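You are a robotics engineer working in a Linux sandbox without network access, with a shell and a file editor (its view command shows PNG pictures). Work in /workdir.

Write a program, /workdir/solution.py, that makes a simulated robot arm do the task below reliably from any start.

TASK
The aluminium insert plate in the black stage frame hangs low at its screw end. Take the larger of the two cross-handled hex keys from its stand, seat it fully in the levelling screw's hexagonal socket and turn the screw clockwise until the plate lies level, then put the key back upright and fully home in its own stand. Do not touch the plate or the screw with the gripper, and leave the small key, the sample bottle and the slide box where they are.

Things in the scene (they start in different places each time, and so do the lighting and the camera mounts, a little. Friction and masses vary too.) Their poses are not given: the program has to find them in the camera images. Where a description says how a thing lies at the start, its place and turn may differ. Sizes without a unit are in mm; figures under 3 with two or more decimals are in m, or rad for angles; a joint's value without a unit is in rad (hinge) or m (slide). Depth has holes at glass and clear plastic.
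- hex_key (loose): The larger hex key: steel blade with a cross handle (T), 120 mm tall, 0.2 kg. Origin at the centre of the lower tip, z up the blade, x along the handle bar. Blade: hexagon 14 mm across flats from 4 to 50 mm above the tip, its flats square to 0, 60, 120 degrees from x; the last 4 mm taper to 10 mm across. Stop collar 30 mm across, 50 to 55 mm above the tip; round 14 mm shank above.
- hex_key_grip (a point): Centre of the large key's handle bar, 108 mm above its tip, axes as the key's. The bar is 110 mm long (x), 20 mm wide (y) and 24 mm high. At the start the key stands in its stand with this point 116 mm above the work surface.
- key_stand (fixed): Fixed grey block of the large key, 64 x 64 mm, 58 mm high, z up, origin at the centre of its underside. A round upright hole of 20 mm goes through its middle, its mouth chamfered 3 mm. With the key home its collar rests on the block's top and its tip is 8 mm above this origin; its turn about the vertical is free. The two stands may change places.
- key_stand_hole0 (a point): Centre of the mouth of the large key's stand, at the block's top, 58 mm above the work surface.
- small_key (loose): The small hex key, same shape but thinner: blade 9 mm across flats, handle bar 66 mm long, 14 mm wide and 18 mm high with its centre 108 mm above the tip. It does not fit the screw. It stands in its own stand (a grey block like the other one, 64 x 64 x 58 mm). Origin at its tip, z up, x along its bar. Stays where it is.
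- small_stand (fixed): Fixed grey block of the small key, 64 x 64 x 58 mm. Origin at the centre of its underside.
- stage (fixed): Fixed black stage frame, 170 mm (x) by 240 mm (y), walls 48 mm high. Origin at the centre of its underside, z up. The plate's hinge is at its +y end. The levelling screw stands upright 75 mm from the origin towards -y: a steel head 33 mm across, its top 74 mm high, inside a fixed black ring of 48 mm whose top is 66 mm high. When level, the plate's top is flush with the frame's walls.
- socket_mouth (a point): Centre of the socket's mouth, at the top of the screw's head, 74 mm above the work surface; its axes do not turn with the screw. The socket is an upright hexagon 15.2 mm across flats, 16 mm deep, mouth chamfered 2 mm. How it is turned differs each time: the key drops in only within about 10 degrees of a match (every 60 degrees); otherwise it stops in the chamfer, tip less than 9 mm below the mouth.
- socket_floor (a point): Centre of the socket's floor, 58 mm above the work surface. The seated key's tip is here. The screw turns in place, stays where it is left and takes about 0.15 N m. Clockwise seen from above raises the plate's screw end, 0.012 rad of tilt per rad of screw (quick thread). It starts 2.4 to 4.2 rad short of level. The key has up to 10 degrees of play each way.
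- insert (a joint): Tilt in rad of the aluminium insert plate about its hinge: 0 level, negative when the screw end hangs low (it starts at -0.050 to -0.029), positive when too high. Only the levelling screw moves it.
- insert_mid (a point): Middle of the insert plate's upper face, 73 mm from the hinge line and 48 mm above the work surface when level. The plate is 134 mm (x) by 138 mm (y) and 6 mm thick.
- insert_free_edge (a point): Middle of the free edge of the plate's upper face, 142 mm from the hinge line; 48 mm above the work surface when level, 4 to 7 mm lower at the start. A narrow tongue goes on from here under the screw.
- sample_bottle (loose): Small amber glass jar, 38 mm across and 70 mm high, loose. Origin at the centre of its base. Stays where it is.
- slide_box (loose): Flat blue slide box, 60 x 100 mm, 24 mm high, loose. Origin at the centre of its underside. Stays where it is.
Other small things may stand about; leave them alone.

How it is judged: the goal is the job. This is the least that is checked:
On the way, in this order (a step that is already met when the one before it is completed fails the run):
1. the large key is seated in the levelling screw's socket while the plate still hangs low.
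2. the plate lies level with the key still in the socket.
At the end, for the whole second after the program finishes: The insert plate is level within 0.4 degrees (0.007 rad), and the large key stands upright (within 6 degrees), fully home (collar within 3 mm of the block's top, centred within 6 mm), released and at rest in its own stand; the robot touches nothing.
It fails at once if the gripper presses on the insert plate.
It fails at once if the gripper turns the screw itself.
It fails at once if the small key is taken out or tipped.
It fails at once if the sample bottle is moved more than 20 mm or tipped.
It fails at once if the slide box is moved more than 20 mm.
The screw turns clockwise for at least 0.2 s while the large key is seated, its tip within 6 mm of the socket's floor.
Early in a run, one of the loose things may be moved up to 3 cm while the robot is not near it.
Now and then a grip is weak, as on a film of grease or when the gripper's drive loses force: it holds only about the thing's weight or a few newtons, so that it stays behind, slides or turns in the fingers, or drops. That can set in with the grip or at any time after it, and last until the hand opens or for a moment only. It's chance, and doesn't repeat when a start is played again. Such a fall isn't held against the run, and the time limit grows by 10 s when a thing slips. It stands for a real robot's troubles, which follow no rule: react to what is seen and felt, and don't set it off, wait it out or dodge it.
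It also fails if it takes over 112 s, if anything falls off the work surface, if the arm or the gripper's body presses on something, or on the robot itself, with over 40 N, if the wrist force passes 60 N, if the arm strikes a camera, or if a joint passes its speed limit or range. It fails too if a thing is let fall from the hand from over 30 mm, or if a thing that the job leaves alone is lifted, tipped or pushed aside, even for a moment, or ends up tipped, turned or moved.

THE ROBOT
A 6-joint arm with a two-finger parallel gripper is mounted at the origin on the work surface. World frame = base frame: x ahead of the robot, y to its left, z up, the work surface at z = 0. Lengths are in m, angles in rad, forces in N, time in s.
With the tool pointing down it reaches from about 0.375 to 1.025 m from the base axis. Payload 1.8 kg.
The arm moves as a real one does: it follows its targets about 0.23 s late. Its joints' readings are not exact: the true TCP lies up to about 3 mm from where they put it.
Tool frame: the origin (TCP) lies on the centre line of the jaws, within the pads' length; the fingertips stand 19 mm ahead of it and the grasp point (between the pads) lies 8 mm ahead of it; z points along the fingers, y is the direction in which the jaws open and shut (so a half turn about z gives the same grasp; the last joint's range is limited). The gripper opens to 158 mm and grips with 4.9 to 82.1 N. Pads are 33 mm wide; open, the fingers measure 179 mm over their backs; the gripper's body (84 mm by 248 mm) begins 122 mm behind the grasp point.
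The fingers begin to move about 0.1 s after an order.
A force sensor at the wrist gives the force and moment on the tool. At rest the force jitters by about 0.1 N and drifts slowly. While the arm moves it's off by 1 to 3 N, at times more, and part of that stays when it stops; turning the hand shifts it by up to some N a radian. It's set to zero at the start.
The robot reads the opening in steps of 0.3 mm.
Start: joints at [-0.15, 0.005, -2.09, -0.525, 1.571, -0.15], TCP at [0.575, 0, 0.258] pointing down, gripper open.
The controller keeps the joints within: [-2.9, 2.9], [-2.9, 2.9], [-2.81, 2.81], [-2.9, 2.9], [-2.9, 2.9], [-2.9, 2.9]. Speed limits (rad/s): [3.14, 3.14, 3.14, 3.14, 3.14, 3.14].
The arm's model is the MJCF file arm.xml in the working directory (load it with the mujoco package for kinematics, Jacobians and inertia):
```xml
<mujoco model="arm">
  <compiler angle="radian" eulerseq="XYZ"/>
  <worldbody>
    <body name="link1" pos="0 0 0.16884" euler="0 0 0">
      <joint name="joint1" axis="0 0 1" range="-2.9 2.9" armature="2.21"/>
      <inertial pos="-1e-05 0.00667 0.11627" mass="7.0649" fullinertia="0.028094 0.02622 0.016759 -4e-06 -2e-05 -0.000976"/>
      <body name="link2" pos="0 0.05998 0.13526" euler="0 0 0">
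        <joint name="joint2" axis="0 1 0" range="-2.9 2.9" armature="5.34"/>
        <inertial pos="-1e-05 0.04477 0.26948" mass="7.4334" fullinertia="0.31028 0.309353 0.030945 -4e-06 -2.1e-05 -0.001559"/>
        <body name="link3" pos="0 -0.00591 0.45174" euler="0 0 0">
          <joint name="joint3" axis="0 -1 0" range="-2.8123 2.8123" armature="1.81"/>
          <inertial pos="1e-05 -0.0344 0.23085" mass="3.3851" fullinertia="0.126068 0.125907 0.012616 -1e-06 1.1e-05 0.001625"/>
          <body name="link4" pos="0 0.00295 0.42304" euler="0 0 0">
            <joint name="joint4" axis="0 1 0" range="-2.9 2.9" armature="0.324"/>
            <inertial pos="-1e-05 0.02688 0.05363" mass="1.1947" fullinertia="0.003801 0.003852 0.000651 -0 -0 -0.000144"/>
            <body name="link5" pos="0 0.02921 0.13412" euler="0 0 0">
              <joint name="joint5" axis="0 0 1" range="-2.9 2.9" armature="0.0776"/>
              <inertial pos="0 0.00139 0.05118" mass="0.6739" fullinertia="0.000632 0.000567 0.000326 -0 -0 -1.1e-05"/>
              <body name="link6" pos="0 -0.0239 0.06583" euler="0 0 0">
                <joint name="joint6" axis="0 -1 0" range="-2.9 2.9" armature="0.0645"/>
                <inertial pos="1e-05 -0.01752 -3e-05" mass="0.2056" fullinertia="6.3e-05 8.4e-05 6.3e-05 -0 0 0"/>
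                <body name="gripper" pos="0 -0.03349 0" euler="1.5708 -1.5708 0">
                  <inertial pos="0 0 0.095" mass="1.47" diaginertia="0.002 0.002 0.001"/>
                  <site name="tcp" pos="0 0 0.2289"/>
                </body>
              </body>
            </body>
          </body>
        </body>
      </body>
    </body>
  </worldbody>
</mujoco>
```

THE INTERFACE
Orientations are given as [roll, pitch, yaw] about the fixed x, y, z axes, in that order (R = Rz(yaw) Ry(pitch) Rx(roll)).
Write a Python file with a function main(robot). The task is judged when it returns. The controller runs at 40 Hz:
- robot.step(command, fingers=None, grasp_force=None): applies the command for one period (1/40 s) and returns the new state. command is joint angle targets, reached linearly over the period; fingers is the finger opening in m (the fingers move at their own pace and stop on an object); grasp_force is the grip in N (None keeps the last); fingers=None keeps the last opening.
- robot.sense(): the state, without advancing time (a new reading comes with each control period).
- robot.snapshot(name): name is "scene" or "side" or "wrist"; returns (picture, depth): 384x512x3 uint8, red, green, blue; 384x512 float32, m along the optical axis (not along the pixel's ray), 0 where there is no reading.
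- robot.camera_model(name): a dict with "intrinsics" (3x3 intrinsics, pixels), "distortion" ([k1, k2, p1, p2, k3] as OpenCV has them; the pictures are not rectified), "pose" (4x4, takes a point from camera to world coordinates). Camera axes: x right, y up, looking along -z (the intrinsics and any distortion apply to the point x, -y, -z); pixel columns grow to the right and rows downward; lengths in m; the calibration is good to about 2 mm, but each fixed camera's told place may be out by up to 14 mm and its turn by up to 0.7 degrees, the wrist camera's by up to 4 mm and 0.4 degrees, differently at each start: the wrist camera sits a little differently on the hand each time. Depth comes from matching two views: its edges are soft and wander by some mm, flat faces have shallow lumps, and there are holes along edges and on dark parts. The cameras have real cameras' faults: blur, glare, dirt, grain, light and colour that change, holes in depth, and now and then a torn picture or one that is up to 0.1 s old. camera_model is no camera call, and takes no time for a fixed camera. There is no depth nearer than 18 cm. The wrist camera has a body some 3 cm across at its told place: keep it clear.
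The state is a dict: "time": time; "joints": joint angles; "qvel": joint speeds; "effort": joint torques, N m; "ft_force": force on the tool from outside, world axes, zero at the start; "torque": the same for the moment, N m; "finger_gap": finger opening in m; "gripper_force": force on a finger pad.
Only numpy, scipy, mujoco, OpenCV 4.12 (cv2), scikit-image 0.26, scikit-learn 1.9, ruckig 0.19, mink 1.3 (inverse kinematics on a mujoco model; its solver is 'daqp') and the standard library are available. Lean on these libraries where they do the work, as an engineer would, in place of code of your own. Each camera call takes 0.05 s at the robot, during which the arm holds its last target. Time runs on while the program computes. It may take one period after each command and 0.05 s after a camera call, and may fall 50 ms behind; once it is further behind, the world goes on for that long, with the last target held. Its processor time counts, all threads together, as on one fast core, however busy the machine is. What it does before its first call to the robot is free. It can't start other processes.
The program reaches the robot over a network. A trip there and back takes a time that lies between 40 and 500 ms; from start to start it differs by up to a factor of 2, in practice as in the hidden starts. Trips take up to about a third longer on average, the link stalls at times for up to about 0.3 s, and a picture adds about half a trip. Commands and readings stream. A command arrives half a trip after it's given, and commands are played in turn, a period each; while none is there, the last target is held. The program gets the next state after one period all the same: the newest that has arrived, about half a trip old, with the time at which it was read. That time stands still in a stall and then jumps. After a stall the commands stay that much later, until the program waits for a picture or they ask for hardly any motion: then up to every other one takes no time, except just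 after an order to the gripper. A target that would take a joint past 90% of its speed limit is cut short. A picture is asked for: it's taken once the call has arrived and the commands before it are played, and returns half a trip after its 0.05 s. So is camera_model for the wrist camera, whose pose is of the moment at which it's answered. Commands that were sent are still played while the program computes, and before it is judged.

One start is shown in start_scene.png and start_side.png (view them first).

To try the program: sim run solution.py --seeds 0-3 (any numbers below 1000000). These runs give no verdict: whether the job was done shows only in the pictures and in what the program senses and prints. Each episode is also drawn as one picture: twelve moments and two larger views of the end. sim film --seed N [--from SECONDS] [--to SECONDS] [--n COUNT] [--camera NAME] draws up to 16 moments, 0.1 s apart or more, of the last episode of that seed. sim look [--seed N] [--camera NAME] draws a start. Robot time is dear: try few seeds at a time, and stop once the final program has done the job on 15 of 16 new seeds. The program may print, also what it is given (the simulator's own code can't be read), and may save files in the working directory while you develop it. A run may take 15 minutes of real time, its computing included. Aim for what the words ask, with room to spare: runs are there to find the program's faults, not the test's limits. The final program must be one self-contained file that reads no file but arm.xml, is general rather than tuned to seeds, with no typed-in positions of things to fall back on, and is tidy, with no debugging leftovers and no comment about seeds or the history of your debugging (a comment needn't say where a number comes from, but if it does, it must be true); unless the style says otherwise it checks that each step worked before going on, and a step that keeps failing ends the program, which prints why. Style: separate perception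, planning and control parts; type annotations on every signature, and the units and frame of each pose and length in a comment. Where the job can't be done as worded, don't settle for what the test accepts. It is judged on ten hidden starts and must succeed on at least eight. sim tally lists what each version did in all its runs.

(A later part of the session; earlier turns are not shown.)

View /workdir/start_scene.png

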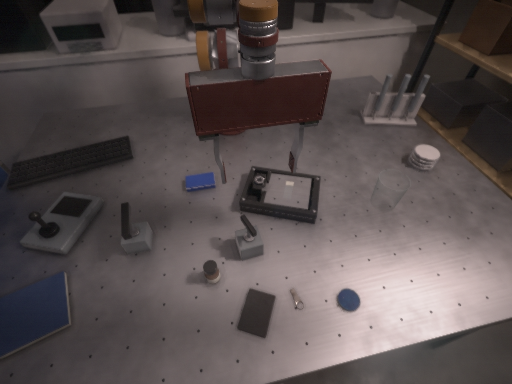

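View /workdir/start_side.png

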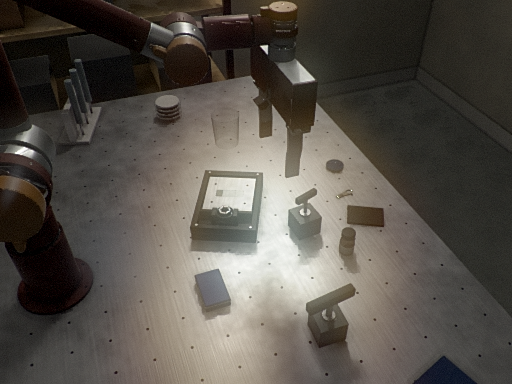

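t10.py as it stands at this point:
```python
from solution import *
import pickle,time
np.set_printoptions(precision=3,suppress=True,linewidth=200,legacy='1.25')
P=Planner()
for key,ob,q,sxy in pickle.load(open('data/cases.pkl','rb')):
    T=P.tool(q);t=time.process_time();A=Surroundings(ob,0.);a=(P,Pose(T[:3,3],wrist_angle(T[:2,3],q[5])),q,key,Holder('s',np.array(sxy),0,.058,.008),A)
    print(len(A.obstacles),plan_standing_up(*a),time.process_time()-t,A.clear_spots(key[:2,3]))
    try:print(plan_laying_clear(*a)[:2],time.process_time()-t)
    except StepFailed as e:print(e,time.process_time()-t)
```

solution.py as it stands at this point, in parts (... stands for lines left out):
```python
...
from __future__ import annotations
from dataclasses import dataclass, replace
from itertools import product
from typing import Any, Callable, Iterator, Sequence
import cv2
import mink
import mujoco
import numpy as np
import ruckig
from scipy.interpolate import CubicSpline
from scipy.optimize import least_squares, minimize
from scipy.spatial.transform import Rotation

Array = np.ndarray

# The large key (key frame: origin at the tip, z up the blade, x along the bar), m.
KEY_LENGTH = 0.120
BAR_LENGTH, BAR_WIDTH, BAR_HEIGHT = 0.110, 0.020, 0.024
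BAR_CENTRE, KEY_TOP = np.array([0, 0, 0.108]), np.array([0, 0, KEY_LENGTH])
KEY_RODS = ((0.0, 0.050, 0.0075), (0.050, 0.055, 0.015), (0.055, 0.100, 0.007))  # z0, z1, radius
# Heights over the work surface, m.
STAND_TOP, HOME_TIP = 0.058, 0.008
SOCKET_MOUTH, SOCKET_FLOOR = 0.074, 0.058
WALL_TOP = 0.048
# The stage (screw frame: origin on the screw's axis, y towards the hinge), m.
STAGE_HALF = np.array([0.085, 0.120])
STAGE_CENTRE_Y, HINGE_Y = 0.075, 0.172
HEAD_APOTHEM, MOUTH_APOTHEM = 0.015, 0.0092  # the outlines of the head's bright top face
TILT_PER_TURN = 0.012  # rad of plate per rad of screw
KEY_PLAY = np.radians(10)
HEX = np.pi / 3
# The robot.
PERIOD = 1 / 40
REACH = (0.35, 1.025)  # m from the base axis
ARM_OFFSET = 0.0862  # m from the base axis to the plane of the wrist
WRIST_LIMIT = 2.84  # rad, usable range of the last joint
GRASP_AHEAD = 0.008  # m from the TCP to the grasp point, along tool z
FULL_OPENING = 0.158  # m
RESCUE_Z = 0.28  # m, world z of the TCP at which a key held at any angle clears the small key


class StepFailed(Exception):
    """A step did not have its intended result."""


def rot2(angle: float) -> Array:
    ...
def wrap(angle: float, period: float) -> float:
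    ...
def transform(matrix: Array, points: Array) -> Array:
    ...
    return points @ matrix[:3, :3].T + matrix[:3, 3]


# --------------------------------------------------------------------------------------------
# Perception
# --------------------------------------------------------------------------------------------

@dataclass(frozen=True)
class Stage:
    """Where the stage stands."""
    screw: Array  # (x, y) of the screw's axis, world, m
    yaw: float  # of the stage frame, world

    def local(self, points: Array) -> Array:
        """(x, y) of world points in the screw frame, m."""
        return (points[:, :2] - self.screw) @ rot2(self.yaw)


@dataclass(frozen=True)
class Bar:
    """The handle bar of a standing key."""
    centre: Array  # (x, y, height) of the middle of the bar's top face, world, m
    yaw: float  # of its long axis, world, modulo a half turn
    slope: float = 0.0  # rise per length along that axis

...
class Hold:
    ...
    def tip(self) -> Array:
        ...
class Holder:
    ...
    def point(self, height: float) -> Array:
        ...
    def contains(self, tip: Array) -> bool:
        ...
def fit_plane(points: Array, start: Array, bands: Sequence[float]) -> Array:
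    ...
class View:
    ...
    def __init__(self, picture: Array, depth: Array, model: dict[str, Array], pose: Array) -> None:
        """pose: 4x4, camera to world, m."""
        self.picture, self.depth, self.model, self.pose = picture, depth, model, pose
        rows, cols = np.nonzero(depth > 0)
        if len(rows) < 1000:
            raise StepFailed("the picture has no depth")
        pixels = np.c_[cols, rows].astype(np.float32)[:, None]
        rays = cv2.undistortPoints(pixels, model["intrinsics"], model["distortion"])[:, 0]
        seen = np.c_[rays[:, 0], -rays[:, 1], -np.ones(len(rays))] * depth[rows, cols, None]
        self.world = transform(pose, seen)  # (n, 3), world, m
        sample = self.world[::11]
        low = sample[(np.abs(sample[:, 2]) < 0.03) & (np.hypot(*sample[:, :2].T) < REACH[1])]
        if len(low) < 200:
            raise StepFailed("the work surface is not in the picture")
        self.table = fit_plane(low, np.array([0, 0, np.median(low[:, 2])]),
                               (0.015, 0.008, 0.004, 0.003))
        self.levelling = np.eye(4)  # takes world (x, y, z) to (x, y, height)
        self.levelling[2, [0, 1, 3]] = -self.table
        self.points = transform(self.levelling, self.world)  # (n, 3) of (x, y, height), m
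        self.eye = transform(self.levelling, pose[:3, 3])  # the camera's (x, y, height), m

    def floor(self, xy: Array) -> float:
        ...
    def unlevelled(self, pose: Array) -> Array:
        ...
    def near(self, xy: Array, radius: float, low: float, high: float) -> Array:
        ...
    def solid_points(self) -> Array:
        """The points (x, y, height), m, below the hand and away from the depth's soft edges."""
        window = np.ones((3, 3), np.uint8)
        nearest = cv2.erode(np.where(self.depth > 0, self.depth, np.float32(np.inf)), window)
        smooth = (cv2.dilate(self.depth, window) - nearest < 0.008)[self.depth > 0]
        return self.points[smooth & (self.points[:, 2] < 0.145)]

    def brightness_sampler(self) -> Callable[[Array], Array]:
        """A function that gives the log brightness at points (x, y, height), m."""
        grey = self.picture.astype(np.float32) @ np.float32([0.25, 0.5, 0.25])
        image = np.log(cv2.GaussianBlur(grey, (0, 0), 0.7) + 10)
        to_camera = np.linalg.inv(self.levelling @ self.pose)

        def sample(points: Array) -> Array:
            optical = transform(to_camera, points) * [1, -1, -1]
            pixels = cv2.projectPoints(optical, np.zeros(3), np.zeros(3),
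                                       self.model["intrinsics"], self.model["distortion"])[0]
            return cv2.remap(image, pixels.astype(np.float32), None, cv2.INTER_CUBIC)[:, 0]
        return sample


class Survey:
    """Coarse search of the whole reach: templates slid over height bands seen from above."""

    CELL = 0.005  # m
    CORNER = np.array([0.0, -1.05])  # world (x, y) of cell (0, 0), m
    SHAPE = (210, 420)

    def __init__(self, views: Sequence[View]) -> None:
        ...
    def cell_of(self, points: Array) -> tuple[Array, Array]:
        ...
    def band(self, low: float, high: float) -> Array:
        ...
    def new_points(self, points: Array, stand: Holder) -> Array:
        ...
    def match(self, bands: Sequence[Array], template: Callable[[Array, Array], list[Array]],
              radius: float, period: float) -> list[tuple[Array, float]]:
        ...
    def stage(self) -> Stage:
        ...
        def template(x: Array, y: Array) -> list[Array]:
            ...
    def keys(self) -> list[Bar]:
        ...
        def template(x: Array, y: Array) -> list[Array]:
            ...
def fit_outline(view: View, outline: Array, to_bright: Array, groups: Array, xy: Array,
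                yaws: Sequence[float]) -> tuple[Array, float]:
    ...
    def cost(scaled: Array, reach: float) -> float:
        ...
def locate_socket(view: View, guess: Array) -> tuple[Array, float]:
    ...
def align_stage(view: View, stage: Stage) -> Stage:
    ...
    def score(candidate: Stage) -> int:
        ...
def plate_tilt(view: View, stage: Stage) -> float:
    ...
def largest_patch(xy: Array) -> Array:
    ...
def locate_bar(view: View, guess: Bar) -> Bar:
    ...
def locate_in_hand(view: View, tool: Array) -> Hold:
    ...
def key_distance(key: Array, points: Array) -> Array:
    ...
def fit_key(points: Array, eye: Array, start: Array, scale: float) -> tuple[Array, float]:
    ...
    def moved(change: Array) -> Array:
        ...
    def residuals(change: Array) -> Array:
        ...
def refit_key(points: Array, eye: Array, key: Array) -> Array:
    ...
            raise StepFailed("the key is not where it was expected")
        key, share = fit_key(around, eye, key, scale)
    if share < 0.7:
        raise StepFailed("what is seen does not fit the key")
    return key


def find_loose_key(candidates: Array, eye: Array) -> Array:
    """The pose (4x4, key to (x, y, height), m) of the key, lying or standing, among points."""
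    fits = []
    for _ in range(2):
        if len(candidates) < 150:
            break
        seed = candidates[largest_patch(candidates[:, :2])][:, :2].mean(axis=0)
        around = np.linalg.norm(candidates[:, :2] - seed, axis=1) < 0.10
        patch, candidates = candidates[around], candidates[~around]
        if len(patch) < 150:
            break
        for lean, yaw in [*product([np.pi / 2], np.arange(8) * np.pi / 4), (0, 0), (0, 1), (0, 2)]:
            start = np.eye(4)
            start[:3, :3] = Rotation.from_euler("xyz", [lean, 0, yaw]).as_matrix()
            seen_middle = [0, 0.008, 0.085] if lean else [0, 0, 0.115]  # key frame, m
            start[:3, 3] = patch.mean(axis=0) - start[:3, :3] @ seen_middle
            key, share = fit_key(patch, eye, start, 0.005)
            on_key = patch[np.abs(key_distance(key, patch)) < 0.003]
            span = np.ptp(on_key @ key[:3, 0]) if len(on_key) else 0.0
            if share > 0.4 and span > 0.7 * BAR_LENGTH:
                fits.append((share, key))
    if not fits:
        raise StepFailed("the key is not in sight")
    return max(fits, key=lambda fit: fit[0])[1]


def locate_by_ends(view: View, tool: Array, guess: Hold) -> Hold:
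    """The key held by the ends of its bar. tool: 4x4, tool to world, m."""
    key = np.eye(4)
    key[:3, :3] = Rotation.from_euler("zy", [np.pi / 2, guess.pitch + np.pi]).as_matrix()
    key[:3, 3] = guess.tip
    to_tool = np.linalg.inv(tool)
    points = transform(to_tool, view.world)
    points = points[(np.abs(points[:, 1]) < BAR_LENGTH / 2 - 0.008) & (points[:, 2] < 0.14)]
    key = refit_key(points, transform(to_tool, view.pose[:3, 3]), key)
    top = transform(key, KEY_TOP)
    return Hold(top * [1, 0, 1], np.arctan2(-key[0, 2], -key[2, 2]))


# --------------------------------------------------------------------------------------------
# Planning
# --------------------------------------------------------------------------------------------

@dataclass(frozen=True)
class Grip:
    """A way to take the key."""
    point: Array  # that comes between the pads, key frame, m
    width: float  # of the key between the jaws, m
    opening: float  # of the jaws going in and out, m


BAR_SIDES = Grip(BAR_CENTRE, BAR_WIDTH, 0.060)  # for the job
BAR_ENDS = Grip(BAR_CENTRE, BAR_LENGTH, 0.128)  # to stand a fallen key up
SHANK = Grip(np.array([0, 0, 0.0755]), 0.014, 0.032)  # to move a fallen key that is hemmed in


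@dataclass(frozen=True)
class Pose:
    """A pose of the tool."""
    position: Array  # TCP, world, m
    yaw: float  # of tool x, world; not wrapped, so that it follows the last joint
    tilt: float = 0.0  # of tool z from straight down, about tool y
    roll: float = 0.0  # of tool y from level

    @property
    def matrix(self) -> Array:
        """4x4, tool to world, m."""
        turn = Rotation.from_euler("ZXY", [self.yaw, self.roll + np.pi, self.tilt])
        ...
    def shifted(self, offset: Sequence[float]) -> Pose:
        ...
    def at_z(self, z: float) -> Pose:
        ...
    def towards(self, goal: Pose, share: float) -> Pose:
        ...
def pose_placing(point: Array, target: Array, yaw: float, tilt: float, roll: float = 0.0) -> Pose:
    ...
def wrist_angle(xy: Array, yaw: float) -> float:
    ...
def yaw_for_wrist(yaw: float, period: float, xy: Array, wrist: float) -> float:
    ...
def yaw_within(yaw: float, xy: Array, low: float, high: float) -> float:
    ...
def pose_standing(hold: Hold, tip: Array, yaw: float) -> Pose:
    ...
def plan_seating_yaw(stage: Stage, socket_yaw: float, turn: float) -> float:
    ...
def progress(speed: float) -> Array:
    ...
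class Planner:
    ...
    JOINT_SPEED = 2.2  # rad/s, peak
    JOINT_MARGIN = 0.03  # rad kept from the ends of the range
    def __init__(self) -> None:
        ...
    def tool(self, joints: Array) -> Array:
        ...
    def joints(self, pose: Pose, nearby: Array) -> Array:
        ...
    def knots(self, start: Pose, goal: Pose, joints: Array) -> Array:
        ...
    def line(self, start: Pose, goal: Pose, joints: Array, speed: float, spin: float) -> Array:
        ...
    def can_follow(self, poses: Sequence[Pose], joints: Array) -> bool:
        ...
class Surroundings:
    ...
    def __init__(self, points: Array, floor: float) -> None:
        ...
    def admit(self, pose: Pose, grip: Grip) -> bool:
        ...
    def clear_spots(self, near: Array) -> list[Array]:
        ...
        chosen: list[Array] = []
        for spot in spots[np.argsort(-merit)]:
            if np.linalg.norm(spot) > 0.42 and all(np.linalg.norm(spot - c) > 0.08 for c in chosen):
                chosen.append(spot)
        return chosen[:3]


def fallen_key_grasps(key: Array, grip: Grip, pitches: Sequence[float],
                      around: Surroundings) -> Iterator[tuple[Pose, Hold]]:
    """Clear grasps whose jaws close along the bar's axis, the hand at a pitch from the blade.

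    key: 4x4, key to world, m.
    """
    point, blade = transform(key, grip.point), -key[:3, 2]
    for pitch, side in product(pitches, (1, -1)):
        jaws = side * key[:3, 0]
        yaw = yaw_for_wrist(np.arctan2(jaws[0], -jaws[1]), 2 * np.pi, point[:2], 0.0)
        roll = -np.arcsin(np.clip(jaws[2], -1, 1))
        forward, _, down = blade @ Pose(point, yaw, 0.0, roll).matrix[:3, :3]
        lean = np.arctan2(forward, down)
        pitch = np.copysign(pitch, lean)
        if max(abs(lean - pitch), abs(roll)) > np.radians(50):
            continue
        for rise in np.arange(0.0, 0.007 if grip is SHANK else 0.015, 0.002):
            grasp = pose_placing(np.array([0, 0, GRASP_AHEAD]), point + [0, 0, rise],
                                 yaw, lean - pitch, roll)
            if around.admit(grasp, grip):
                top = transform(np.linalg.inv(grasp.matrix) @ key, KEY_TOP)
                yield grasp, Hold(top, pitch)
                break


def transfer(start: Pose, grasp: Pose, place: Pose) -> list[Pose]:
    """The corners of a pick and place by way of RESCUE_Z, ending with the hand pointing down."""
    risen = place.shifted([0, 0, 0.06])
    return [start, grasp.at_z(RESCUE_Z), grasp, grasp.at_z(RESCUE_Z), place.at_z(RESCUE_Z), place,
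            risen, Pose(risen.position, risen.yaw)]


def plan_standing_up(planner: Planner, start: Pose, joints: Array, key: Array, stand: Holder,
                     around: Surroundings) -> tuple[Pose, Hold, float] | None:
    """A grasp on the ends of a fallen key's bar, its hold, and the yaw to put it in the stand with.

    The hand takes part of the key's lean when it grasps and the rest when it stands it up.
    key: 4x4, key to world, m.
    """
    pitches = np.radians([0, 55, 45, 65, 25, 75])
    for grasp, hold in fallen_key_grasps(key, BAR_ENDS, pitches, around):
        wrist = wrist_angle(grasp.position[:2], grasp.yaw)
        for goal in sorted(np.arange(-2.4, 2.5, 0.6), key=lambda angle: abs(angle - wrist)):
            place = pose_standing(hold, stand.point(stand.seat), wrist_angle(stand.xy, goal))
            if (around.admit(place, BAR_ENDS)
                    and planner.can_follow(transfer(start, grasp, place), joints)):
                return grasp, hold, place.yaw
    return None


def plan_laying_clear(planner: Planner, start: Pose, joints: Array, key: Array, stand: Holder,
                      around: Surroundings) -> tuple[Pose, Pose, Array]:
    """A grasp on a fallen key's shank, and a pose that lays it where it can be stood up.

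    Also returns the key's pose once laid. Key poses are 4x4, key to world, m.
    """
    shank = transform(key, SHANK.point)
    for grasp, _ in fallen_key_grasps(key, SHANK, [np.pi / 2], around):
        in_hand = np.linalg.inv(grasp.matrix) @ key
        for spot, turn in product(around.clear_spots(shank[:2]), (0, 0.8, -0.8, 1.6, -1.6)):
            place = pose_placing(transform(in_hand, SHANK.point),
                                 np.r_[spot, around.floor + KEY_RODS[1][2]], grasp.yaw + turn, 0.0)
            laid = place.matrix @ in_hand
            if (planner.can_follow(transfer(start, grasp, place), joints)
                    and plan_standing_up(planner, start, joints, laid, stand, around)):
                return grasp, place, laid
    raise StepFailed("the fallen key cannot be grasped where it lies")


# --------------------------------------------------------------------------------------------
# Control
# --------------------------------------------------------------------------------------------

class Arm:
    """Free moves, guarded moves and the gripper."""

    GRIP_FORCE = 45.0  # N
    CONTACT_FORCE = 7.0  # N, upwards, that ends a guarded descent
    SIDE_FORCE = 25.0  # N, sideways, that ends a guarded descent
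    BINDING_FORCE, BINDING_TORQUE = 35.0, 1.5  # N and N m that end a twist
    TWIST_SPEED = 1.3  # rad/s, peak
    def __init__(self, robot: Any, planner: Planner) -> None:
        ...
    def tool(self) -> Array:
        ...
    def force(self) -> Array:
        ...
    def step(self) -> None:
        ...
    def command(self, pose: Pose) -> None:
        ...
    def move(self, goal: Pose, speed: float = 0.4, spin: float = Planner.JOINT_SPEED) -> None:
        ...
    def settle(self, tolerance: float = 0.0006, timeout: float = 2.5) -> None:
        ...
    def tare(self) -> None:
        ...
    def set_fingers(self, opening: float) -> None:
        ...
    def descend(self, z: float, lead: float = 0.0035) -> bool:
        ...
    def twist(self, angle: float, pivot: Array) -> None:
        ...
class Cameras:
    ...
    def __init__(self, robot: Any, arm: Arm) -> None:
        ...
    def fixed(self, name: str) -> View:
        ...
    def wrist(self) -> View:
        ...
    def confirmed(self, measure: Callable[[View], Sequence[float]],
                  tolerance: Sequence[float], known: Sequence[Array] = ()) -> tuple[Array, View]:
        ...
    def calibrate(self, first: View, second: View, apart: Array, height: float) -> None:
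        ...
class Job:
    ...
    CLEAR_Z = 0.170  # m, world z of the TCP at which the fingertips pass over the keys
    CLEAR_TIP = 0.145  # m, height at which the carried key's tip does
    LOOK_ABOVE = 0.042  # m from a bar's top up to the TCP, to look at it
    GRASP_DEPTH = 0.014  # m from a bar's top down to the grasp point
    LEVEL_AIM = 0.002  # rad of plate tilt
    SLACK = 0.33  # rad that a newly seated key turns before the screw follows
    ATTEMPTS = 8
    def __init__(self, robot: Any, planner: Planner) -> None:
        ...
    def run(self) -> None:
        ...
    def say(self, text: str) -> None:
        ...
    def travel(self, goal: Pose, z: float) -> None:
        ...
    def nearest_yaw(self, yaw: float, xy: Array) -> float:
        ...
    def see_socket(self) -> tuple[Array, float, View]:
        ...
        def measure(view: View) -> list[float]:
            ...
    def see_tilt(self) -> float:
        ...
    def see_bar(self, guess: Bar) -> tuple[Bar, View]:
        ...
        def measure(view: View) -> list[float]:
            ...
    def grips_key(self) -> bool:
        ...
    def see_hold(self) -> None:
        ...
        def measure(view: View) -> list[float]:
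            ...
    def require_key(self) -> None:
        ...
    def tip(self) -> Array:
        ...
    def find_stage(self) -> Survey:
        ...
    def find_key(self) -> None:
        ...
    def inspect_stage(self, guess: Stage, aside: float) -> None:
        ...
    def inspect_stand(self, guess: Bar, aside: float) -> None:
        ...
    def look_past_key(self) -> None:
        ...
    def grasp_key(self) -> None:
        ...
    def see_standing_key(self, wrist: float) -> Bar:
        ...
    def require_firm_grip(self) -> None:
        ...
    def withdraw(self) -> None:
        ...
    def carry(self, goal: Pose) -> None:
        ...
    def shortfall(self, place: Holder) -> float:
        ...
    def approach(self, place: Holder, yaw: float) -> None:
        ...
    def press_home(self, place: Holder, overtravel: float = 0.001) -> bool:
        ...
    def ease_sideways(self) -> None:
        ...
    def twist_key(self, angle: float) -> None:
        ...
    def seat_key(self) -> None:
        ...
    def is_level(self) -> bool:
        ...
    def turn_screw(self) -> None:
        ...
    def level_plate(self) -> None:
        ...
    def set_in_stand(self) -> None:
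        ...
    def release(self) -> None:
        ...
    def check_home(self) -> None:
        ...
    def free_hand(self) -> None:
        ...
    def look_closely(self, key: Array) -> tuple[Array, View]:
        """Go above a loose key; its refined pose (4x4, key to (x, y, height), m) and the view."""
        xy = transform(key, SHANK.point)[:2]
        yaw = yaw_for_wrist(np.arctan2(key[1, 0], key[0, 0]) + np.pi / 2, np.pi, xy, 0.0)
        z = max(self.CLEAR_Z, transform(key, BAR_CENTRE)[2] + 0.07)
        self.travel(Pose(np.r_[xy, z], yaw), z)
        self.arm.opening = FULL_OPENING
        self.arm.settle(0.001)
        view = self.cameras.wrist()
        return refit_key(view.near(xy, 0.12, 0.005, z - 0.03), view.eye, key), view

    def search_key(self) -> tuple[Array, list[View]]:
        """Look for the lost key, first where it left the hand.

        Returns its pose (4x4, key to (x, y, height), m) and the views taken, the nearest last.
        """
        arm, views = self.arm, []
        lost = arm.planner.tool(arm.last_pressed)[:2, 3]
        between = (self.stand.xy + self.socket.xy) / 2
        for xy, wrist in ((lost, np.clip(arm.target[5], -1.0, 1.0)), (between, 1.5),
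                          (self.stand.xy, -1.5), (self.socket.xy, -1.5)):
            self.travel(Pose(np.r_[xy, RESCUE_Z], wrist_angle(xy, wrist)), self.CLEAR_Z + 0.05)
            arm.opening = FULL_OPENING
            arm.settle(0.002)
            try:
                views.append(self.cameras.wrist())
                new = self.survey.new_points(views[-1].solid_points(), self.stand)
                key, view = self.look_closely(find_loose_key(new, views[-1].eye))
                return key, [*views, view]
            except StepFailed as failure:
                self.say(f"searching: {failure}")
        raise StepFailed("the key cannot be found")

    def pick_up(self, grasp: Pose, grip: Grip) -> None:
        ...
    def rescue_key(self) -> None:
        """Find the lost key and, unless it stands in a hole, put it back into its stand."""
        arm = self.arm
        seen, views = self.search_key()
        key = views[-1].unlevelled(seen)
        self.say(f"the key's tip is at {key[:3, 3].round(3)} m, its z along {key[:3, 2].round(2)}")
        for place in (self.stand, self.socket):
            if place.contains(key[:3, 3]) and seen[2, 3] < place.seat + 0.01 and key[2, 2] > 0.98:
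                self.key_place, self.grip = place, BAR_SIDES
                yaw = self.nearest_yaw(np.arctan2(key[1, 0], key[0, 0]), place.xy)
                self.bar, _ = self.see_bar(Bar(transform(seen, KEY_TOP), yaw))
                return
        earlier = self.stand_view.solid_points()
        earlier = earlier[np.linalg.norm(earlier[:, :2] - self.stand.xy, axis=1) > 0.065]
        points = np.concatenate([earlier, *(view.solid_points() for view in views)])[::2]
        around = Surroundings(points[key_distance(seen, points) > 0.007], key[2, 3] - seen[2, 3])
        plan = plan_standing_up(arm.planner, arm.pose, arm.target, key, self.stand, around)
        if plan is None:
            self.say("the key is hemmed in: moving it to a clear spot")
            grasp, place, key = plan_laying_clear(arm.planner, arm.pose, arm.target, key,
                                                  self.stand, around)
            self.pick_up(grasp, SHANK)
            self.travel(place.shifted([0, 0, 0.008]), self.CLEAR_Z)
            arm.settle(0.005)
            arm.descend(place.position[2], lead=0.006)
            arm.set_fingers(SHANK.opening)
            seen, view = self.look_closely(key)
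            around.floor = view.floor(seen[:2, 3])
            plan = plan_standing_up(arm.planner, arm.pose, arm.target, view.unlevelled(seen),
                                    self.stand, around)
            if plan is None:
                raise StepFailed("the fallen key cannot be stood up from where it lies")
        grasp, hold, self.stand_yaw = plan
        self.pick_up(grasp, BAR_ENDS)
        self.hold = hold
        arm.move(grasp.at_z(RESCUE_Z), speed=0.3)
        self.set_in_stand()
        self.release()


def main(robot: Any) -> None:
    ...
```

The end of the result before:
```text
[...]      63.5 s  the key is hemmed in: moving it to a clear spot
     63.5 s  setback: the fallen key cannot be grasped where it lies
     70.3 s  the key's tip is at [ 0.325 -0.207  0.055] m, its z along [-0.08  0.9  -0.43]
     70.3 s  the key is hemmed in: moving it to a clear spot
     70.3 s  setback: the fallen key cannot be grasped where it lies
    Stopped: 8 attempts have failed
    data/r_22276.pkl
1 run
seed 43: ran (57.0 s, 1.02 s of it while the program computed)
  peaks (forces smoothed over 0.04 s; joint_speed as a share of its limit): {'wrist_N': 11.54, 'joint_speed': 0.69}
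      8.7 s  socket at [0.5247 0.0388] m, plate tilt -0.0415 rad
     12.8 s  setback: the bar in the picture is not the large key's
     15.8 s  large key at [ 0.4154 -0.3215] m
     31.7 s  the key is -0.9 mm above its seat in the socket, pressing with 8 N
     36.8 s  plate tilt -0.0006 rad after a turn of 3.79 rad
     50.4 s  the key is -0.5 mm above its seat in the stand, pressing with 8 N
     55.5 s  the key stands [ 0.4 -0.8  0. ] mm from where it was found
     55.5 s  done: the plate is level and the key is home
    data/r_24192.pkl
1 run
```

```bash
cd /workdir; sim film --seed 50 --from 34 --to 105 --n 12 --camera wrist; sim film --seed 51 --from 34 --to 52 --n 12 --camera wrist; sim film --seed 52 --from 25 --to 31 --n 4 --camera wrist; ls -t pics | head -8
```

```text
picture: /workdir/pics/part_2_50.png
picture: /workdir/pics/part_3_51.png
picture: /workdir/pics/part_4_52.png
part_4_52.png
part_3_51.png
part_2_50.png
film_58_43.png
film_57_52.png
film_56_51.png
film_56_50.png
film_54_47.png
```

View /workdir/pics/part_2_50.png

View /workdir/pics/part_3_51.png

View /workdir/pics/part_4_52.png

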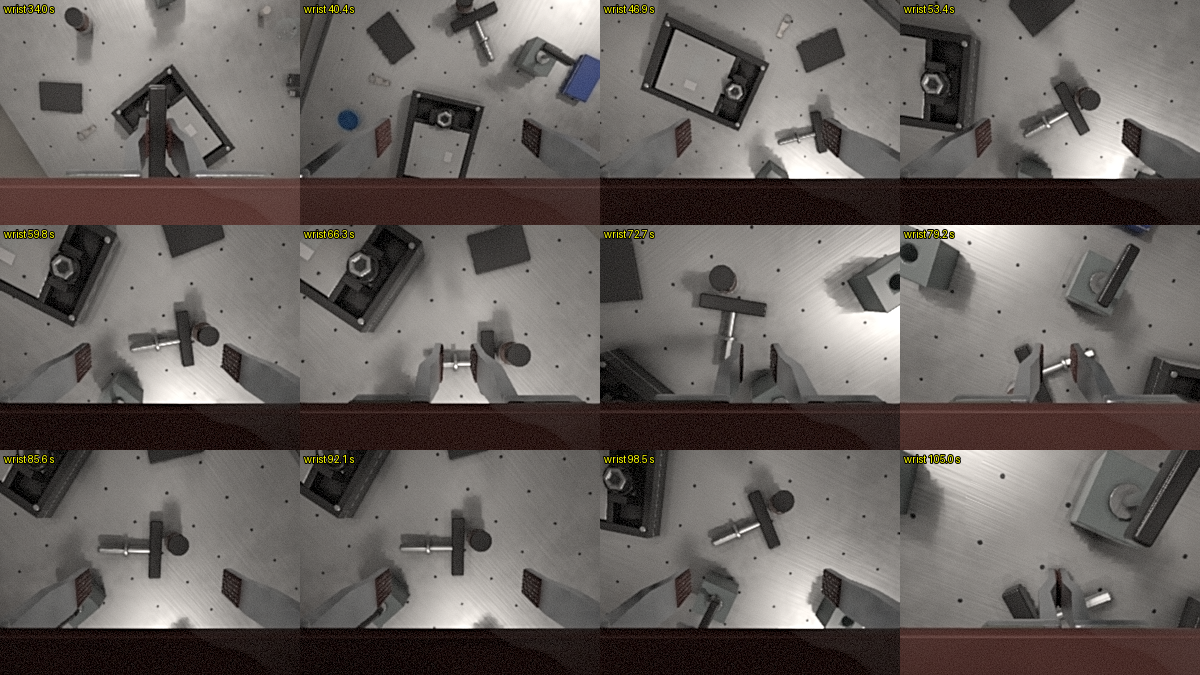

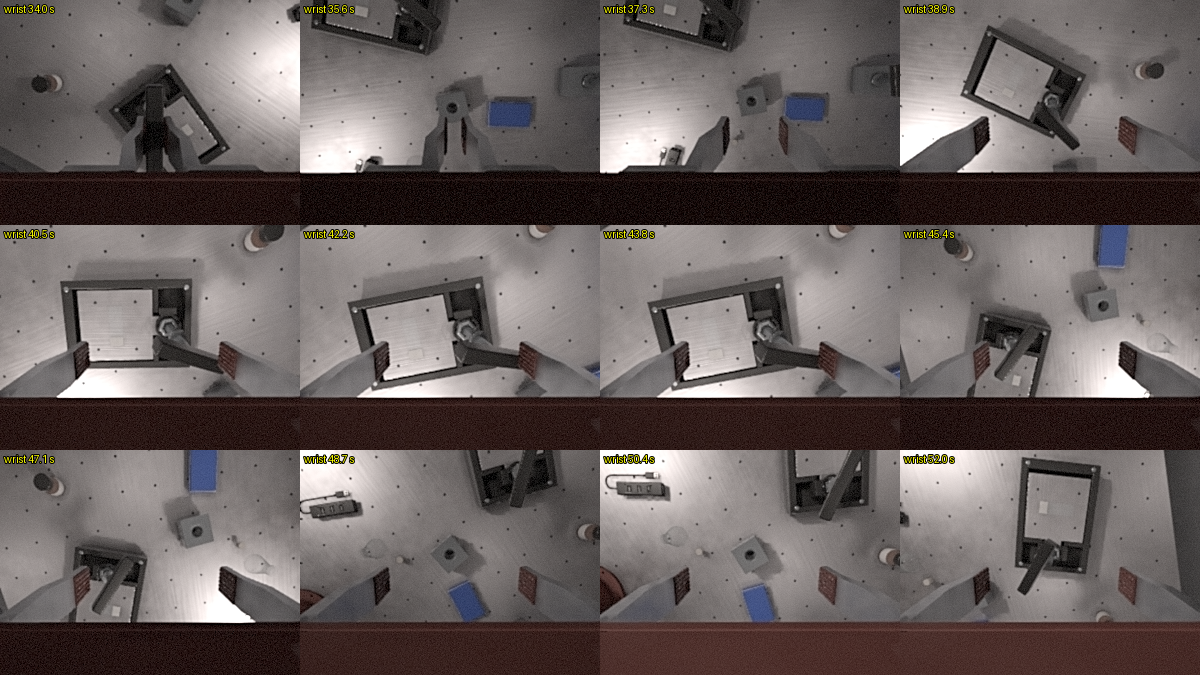

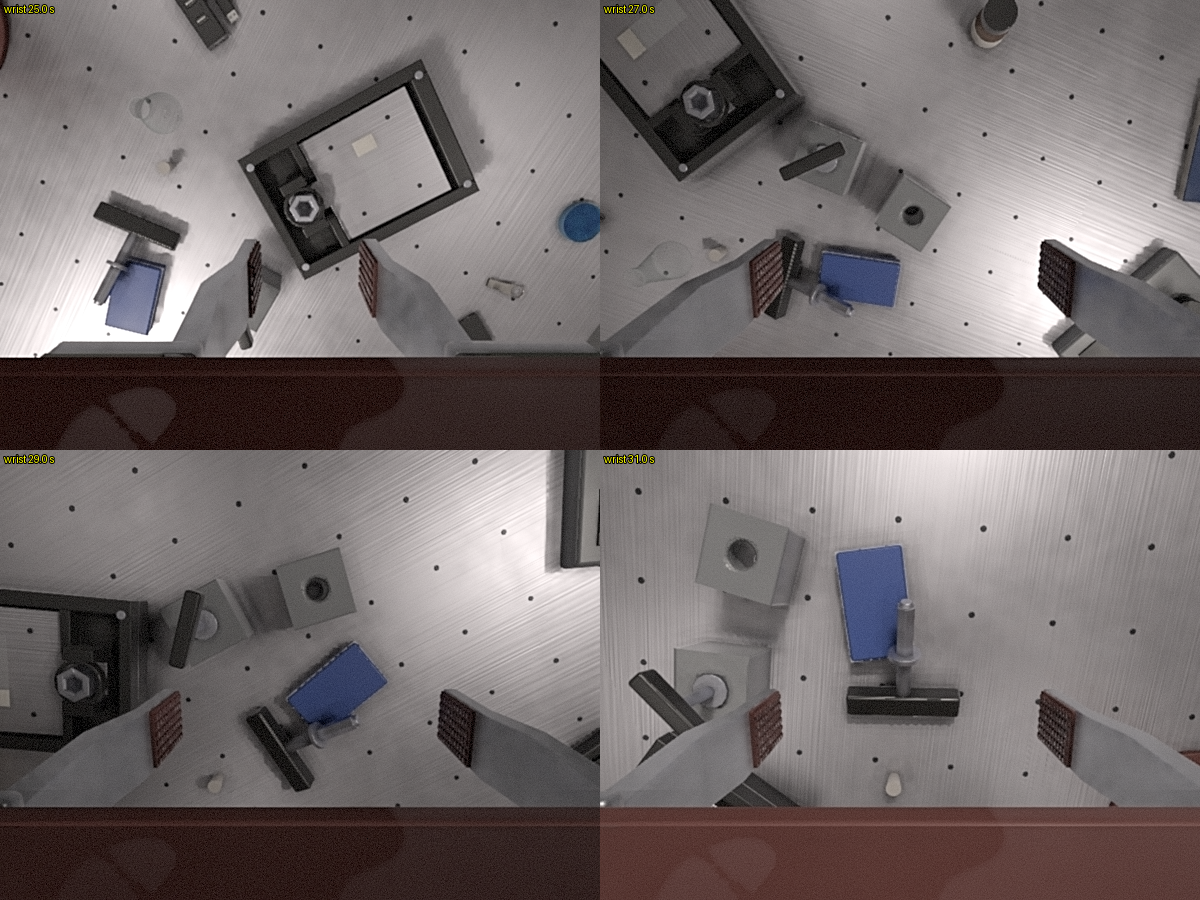

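```bash
cd /workdir; cat > edit7.py <<'E'
s=open('solution.py').read()
def rep(a,b,new):
    global s
    i=s.index(a);j=s.index(b,i) if b else len(s);s=s[:i]+new+s[j:]
def sub(a,b):
    global s
    assert a in s,a
    s=s.replace(a,b)
sub("(self.points[:, 2] < 0.145)]","(self.points[:, 2] < self.eye[2] - BELOW_HAND)]")
sub("FULL_OPENING = 0.158  # m\n","FULL_OPENING = 0.158  # m\nBELOW_HAND = 0.238  # m down from the wrist camera to just past the fingertips\n")
rep('    def brightness_sampler','class Survey','''    def project(self, points: Array) -> tuple[Array, Array]:
        """Pixels (n, 1, 2) and depths (m) of points (x, y, height), m."""
        optical = transform(self.to_camera, points) * [1, -1, -1]
        pixels = cv2.projectPoints(optical, np.zeros(3), np.zeros(3),
                                   self.model["intrinsics"], self.model["distortion"])[0]
        return pixels.astype(np.float32), optical[:, 2]

    def depth_past(self, points: Array) -> Array:
        """How far (m) past each point (x, y, height) the surface is seen; NaN where none is."""
        pixels, depths = self.project(points)
        seen = cv2.remap(self.depth, pixels, None, cv2.INTER_NEAREST)[:, 0]
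        return np.where(seen > 0, seen - depths, np.nan)

    def brightness_sampler(self) -> Callable[[Array], Array]:
        """A function that gives the log brightness at points (x, y, height), m."""
        grey = self.picture.astype(np.float32) @ np.float32([0.25, 0.5, 0.25])
        image = np.log(cv2.GaussianBlur(grey, (0, 0), 0.7) + 10)

        def sample(points: Array) -> Array:
            return cv2.remap(image, self.project(points)[0], None, cv2.INTER_CUBIC)[:, 0]
        return sample


''')
sub("the camera's (x, y, height), m\n","the camera's (x, y, height), m\n        self.to_camera = np.linalg.inv(self.levelling @ pose)  # from (x, y, height), m\n")
rep('def find_loose_key','def locate_by_ends','''def key_support(view: View, key: Array) -> float:
    """Up to 1, as the depth shows the key's bar and blade at a pose (4x4, to (x, y, height), m)."""
    bar = BAR_CENTRE + np.outer(np.linspace(-0.048, 0.048, 16), [1, 0, 0])
    rod = np.outer(np.linspace(0.005, 0.09, 16), [0, 0, 1])
    spine = transform(key, np.r_[bar, rod])
    past = view.depth_past(spine)
    covered, refuted = (past > -0.022) & (past < 0), (past > 0.004) | (spine[:, 2] < 0)
    return float(covered.mean() - 2 * refuted.mean())


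def best_lean(view: View, key: Array) -> Array:
    """The key's pose (4x4, to (x, y, height), m) turned about its bar to where it is best seen."""
    turned = []
    for angle in np.radians(np.arange(0, 360, 10)):
        turn = np.eye(4)
        turn[:3, :3] = Rotation.from_rotvec([angle, 0, 0]).as_matrix()
        turn[:3, 3] = BAR_CENTRE - turn[:3, :3] @ BAR_CENTRE
        turned.append(key @ turn)
    return max(turned, key=lambda pose: key_support(view, pose))


def find_loose_key(view: View, candidates: Array) -> Array:
    """The pose (4x4, key to (x, y, height), m) of the key, lying or standing, among points."""
    fits = []
    for _ in range(2):
        if len(candidates) < 150:
            break
        middle = candidates[largest_patch(candidates[:, :2])][:, :2].mean(axis=0)
        around = np.linalg.norm(candidates[:, :2] - middle, axis=1) < 0.10
        patch, candidates = candidates[around], candidates[~around]
        if len(patch) < 150:
            break
        for lean, yaw in [*product([np.pi / 2], np.arange(8) * np.pi / 4), (0, 0), (0, 1), (0, 2)]:
            start = np.eye(4)
            start[:3, :3] = Rotation.from_euler("xyz", [lean, 0, yaw]).as_matrix()
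            seen_middle = [0, 0.008, 0.085] if lean else [0, 0, 0.115]  # key frame, m
            start[:3, 3] = np.median(patch, axis=0) - start[:3, :3] @ seen_middle
            key = best_lean(view, fit_key(patch, view.eye, start, 0.004)[0])
            fits.append(fit_key(patch, view.eye, key, 0.002)[0])
        best = max(fits, key=lambda key: key_support(view, key))
        if key_support(view, best) > 0.7:
            break
    if not fits or key_support(view, best) < 0.3:
        raise StepFailed("the key is not in sight")
    return best


''')
rep('''    """A way to take the key."""''','@dataclass(frozen=True)\nclass Pose','''    """A way to take the key."""
    point: Array  # that comes between the pads, key frame, m
    across: Array  # the direction in which the jaws close, key frame
    along: Array  # the direction, square to it, from which the hand's pitch is counted, key frame
    width: float  # of the key between the jaws, m
    opening: float  # of the jaws going in and out, m
    leeway: float  # m by which the pads may sit above the point


X, Y, Z = np.eye(3)
BAR_SIDES = Grip(BAR_CENTRE, Y, -Z, BAR_WIDTH, 0.060, 0.0)  # for the job
BAR_ENDS = Grip(BAR_CENTRE, X, -Z, BAR_LENGTH, 0.128, 0.014)  # to stand a fallen key up
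SHANK = Grip(0.0755 * Z, X, -Z, 0.014, 0.032, 0.006)
SHIFTING_GRIPS = (  # to move a fallen key that is hemmed in
    SHANK, *(Grip(BAR_CENTRE + x * X, Z, X, BAR_HEIGHT, 0.038, 0.010) for x in (0.036, -0.036)))


''')
rep('def fallen_key_grasps','def transfer','''def fallen_key_grasps(key: Array, grip: Grip, pitches: Sequence[float],
                      around: Surroundings) -> Iterator[tuple[Pose, float]]:
    """Clear grasps at the given sizes of pitch, each with its signed pitch.

    key: 4x4, key to world, m.
    """
    point, along = transform(key, grip.point), key[:3, :3] @ grip.along
    for pitch, side in product(pitches, (1, -1)):
        jaws = side * key[:3, :3] @ grip.across
        yaw = yaw_for_wrist(np.arctan2(jaws[0], -jaws[1]), 2 * np.pi, point[:2], 0.0)
        roll = -np.arcsin(np.clip(jaws[2], -1, 1))
        forward, _, down = along @ Pose(point, yaw, 0.0, roll).matrix[:3, :3]
        lean = np.arctan2(forward, down)
        pitch = np.copysign(pitch, lean)
        if max(abs(lean - pitch), abs(roll)) > np.radians(50):
            continue
        for rise in np.arange(0.0, grip.leeway + 0.001, 0.002):
            grasp = pose_placing(GRASP_AHEAD * Z, point + rise * Z, yaw, lean - pitch, roll)
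            if around.admit(grasp, grip):
                yield grasp, pitch
                break


''')
sub('''    for grasp, hold in fallen_key_grasps(key, BAR_ENDS, pitches, around):
''','''    for grasp, pitch in fallen_key_grasps(key, BAR_ENDS, pitches, around):
        hold = Hold(transform(np.linalg.inv(grasp.matrix) @ key, KEY_TOP), pitch)
''')
rep('def plan_laying_clear','# ------','''def plan_laying_clear(planner: Planner, start: Pose, joints: Array, key: Array, stand: Holder,
                      around: Surroundings) -> tuple[Grip, Pose, Pose, Array]:
    """A grip and grasp for a fallen key, and a pose that lays it flat where it can be stood up.

    Also returns the key's pose once laid. Key poses are 4x4, key to world, m.
    """
    spots = around.clear_spots(transform(key, SHANK.point)[:2])
    for grip in SHIFTING_GRIPS:
        for grasp, _ in fallen_key_grasps(key, grip, [np.pi / 2], around):
            if not planner.can_follow([start, grasp.at_z(RESCUE_Z), grasp], joints):
                continue
            in_hand = np.linalg.inv(grasp.matrix) @ key
            if abs(in_hand[2, 1]) < 0.95:  # it would not lie flat under a level hand
                continue
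            for spot, turn in product(spots, (0, 0.8, -0.8, 1.6, -1.6)):
                resting = np.r_[spot, around.floor + COLLAR_RADIUS]
                place = pose_placing(transform(in_hand, SHANK.point), resting, grasp.yaw + turn, 0.0)
                laid = place.matrix @ in_hand
                if (planner.can_follow(transfer(start, grasp, place), joints)
                        and plan_standing_up(planner, start, joints, laid, stand, around)):
                    return grip, grasp, place, laid
    raise StepFailed("the fallen key cannot be grasped where it lies")


''')
sub('''            if abs(in_hand[2, 1]) < 0.95:  # it would not lie flat under a level hand
                continue
''','')
sub("KEY_RODS = ((0.0, 0.050, 0.0075), (0.050, 0.055, 0.015), (0.055, 0.100, 0.007))  # z0, z1, radius","COLLAR_RADIUS = 0.015\nKEY_RODS = (  # blade, collar and shank, each as (z from, z to, radius)\n    (0.0, 0.050, 0.0075), (0.050, 0.055, COLLAR_RADIUS), (0.055, 0.100, 0.007))")
sub('''            grasp, place, key = plan_laying_clear(arm.planner, arm.pose, arm.target, key,
                                                  self.stand, around)
            self.pick_up(grasp, SHANK)''','''            grip, grasp, place, key = plan_laying_clear(arm.planner, arm.pose, arm.target, key,
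                                                        self.stand, around)
            self.pick_up(grasp, grip)''')
sub("arm.set_fingers(SHANK.opening)","arm.set_fingers(grip.opening)")
sub("find_loose_key(new, views[-1].eye)","find_loose_key(views[-1], new)")
sub("wrist_angle(xy, wrist)), self.CLEAR_Z + 0.05)","wrist_angle(xy, wrist)), RESCUE_Z - 0.03)")
sub('''        z = max(self.CLEAR_Z, transform(key, BAR_CENTRE)[2] + 0.07)
''','''        highest = transform(key, np.array([0 * Z, KEY_TOP + 0.055 * X, KEY_TOP - 0.055 * X]))[:, 2].max()
        z = max(self.CLEAR_Z, highest + 0.06)
''')
sub('''        highest = transform(key, np.array([0 * Z, KEY_TOP + 0.055 * X, KEY_TOP - 0.055 * X]))[:, 2].max()
        z = max(self.CLEAR_Z, highest + 0.06)''','''        ends = np.array([0 * Z, KEY_TOP + BAR_LENGTH / 2 * X, KEY_TOP - BAR_LENGTH / 2 * X])
        z = max(self.CLEAR_Z, transform(key, ends)[:, 2].max() + 0.06)''')
sub('''        return refit_key(view.near(xy, 0.12, 0.005, z - 0.03), view.eye, key), view''','''        key = refit_key(view.near(xy, 0.12, 0.005, view.eye[2] - BELOW_HAND), view.eye, key)
        if key_support(view, key) < 0.35:
            raise StepFailed("the fitted key is not borne out by the depth")
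        return key, view''')
sub("X, Y, Z = np.eye(3)\n","")
sub("Array = np.ndarray\n","Array = np.ndarray\nX, Y, Z = np.eye(3)\n")
sub("np.outer(np.linspace(-0.048, 0.048, 16), [1, 0, 0])","np.outer(np.linspace(-0.048, 0.048, 16), X)");sub("16), [0, 0, 1])","16), Z)")
sub('''                place = pose_placing(transform(in_hand, SHANK.point), resting, grasp.yaw + turn, 0.0)''','''                place = pose_placing(transform(in_hand, SHANK.point), resting, grasp.yaw + turn, 0)''')
open('solution.py','w').write(s)
E
python edit7.py;  awk 'length>100{print FILENAME":"FNR": "length}' solution.py; sed -i 's/\[:2\],time/[:3],time/' t10.py; OMP_NUM_THREADS=1 python t10.py | cut -c1-420; cat > t14.py <<'E'
from solution import *
import pickle,time
np.set_printoptions(precision=3,suppress=True,linewidth=200,legacy='1.25')
P=Planner();o=pickle.load(open('data/r_22276.pkl','rb'));sh=o['shots']
mk=lambda s:View(s['im'],s['d'],o['model'],P.tool(s['s']['joints'])@o['mount'])
sv=Survey([View(s['im'],s['d'],s['m'],s['m']['pose']) for s in sh[:2]]);stand=Holder('stand',np.array([0.4603,-0.2295]),0,.058,.008)
a,b=[s for s in sh if s['s']['time']>23][:2];va,vb=mk(a),mk(b)
t=time.process_time();key=find_loose_key(va,sv.new_points(va.solid_points(),stand));print(time.process_time()-t,key_support(va,key))
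key=refit_key(vb.near(transform(key,.7*BAR_CENTRE)[:2],.12,.005,.14),vb.eye,key);print(key,key_support(vb,key))
ob=np.r_[va.solid_points(),vb.solid_points()][::2];A=Surroundings(ob[key_distance(key,ob)>.007],0.);q=b['s']['joints'];T=P.tool(q)
a=(P,Pose(T[:3,3],wrist_angle(T[:2,3],q[5])),q,key,stand,A)
for g,p in ((BAR_ENDS,np.radians([0,55,45,65,25,75])),*((g,[np.pi/2]) for g in SHIFTING_GRIPS)):
    print(g.width,[(x,P.can_follow([a[1],x.at_z(.28),x],q)) for x,_ in fallen_key_grasps(key,g,p,A)])
print(plan_standing_up(*a),A.clear_spots(key[:2,3]));t=time.process_time();print(plan_laying_clear(*a),time.process_time()-t)
E
OMP_NUM_THREADS=1 python t14.py
```

```text
1877 None 0.02825960000000005 [array([0.604, 0.041]), array([ 0.664, -0.019]), array([0.644, 0.111])]
(Grip(point=array([0.   , 0.   , 0.075]), across=array([1., 0., 0.]), along=array([-0., -0., -1.]), width=0.014, opening=0.032, leeway=0.006), Pose(position=array([0.469, 0.029, 0.025]), yaw=-0.5268386731519337, tilt=0.06921574237784811, roll=0.003358610282367497), Pose(position=array([0.599, 0.038, 0.027]), yaw=-1.3268386731519337, tilt=0, roll=0.0)) 0.892752428
2563 (Pose(position=array([ 0.592, -0.143,  0.029]), yaw=-1.5416637685244943, tilt=0.6761130545357155, roll=-0.004222498128114457), Hold(top=array([-0.017, -0.   ,  0.01 ]), pitch=0.9599310885968813), -1.8600672167827135) 0.023939511000000024 [array([ 0.726, -0.296]), array([ 0.456, -0.306]), array([ 0.786, -0.236])]
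(Grip(point=array([0.   , 0.   , 0.075]), across=array([1., 0., 0.]), along=array([-0., -0., -1.]), width=0.014, opening=0.032, leeway=0.006), Pose(position=array([ 0.593, -0.18 ,  0.025]), yaw=-1.5416637685244945, tilt=0.06524781633770016, roll=-0.004222498128114457), Pose(position=array([ 0.723, -0.301,  0.027]), yaw=-1.5416637685244945, tilt=0, roll=0.0)) 0.08127863899999999
2801 None 0.0338131869999998 [array([ 0.498, -0.371]), array([ 0.228, -0.361]), array([ 0.598, -0.321])]
(Grip(point=array([0.036, 0.   , 0.108]), across=array([0., 0., 1.]), along=array([1., 0., 0.]), width=0.024, opening=0.038, leeway=0.01), Pose(position=array([ 0.36 , -0.21 ,  0.055]), yaw=-0.019812287769513492, tilt=-0.39085851161934415, roll=0.24126270739776234), Pose(position=array([ 0.534, -0.342,  0.027]), yaw=-1.6198122877695136, tilt=0, roll=0.0)) 3.5428017359999995
0.6426598339999999 0.75
[[-0.996 -0.027 -0.079  0.325]
 [-0.083  0.427  0.9   -0.206]
 [ 0.009  0.904 -0.428  0.06 ]
 [ 0.     0.     0.     1.   ]] 0.9375
0.11 [(Pose(position=array([ 0.316, -0.104,  0.03 ]), yaw=-1.4872460510590064, tilt=0.7043093955315685, roll=-0.009441107844492196), False), (Pose(position=array([ 0.316, -0.104,  0.03 ]), yaw=1.6543466025307867, tilt=-0.704309395531568, roll=0.009441107844492196), False)]
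0.014 [(Pose(position=array([ 0.319, -0.135,  0.037]), yaw=-1.4872460510590066, tilt=0.44251000773241866, roll=-0.009441107844492196), False), (Pose(position=array([ 0.319, -0.135,  0.037]), yaw=1.654346602530786, tilt=-0.44251000773241866, roll=0.009441107844492196), False)]
0.024 [(Pose(position=array([ 0.281, -0.109,  0.03 ]), yaw=-3.0535688007397366, tilt=0.0104473353018959, roll=0.4424888897783461), False), (Pose(position=array([ 0.281, -0.109,  0.03 ]), yaw=0.08802385285005665, tilt=-0.0104473353018959, roll=-0.4424888897783461), False)]
0.024 [(Pose(position=array([ 0.352, -0.103,  0.029]), yaw=-3.053568800739737, tilt=0.010447335301895677, roll=0.4424888897783461), False), (Pose(position=array([ 0.352, -0.103,  0.029]), yaw=0.08802385285005676, tilt=-0.0104473353018959, roll=-0.4424888897783461), False)]
None [array([ 0.565, -0.326]), array([ 0.385, -0.336]), array([ 0.575, -0.196])]
Traceback (most recent call last):
  File "/workdir/t14.py", line 14, in <module>
    print(plan_standing_up(*a),A.clear_spots(key[:2,3]));t=time.process_time();print(plan_laying_clear(*a),time.process_time()-t)
                                                                                     ~~~~~~~~~~~~~~~~~^^^^
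  File "/workdir/solution.py", line 836, in plan_laying_clear
    raise StepFailed("the fallen key cannot be grasped where it lies")
solution.StepFailed: the fallen key cannot be grasped where it lies
```

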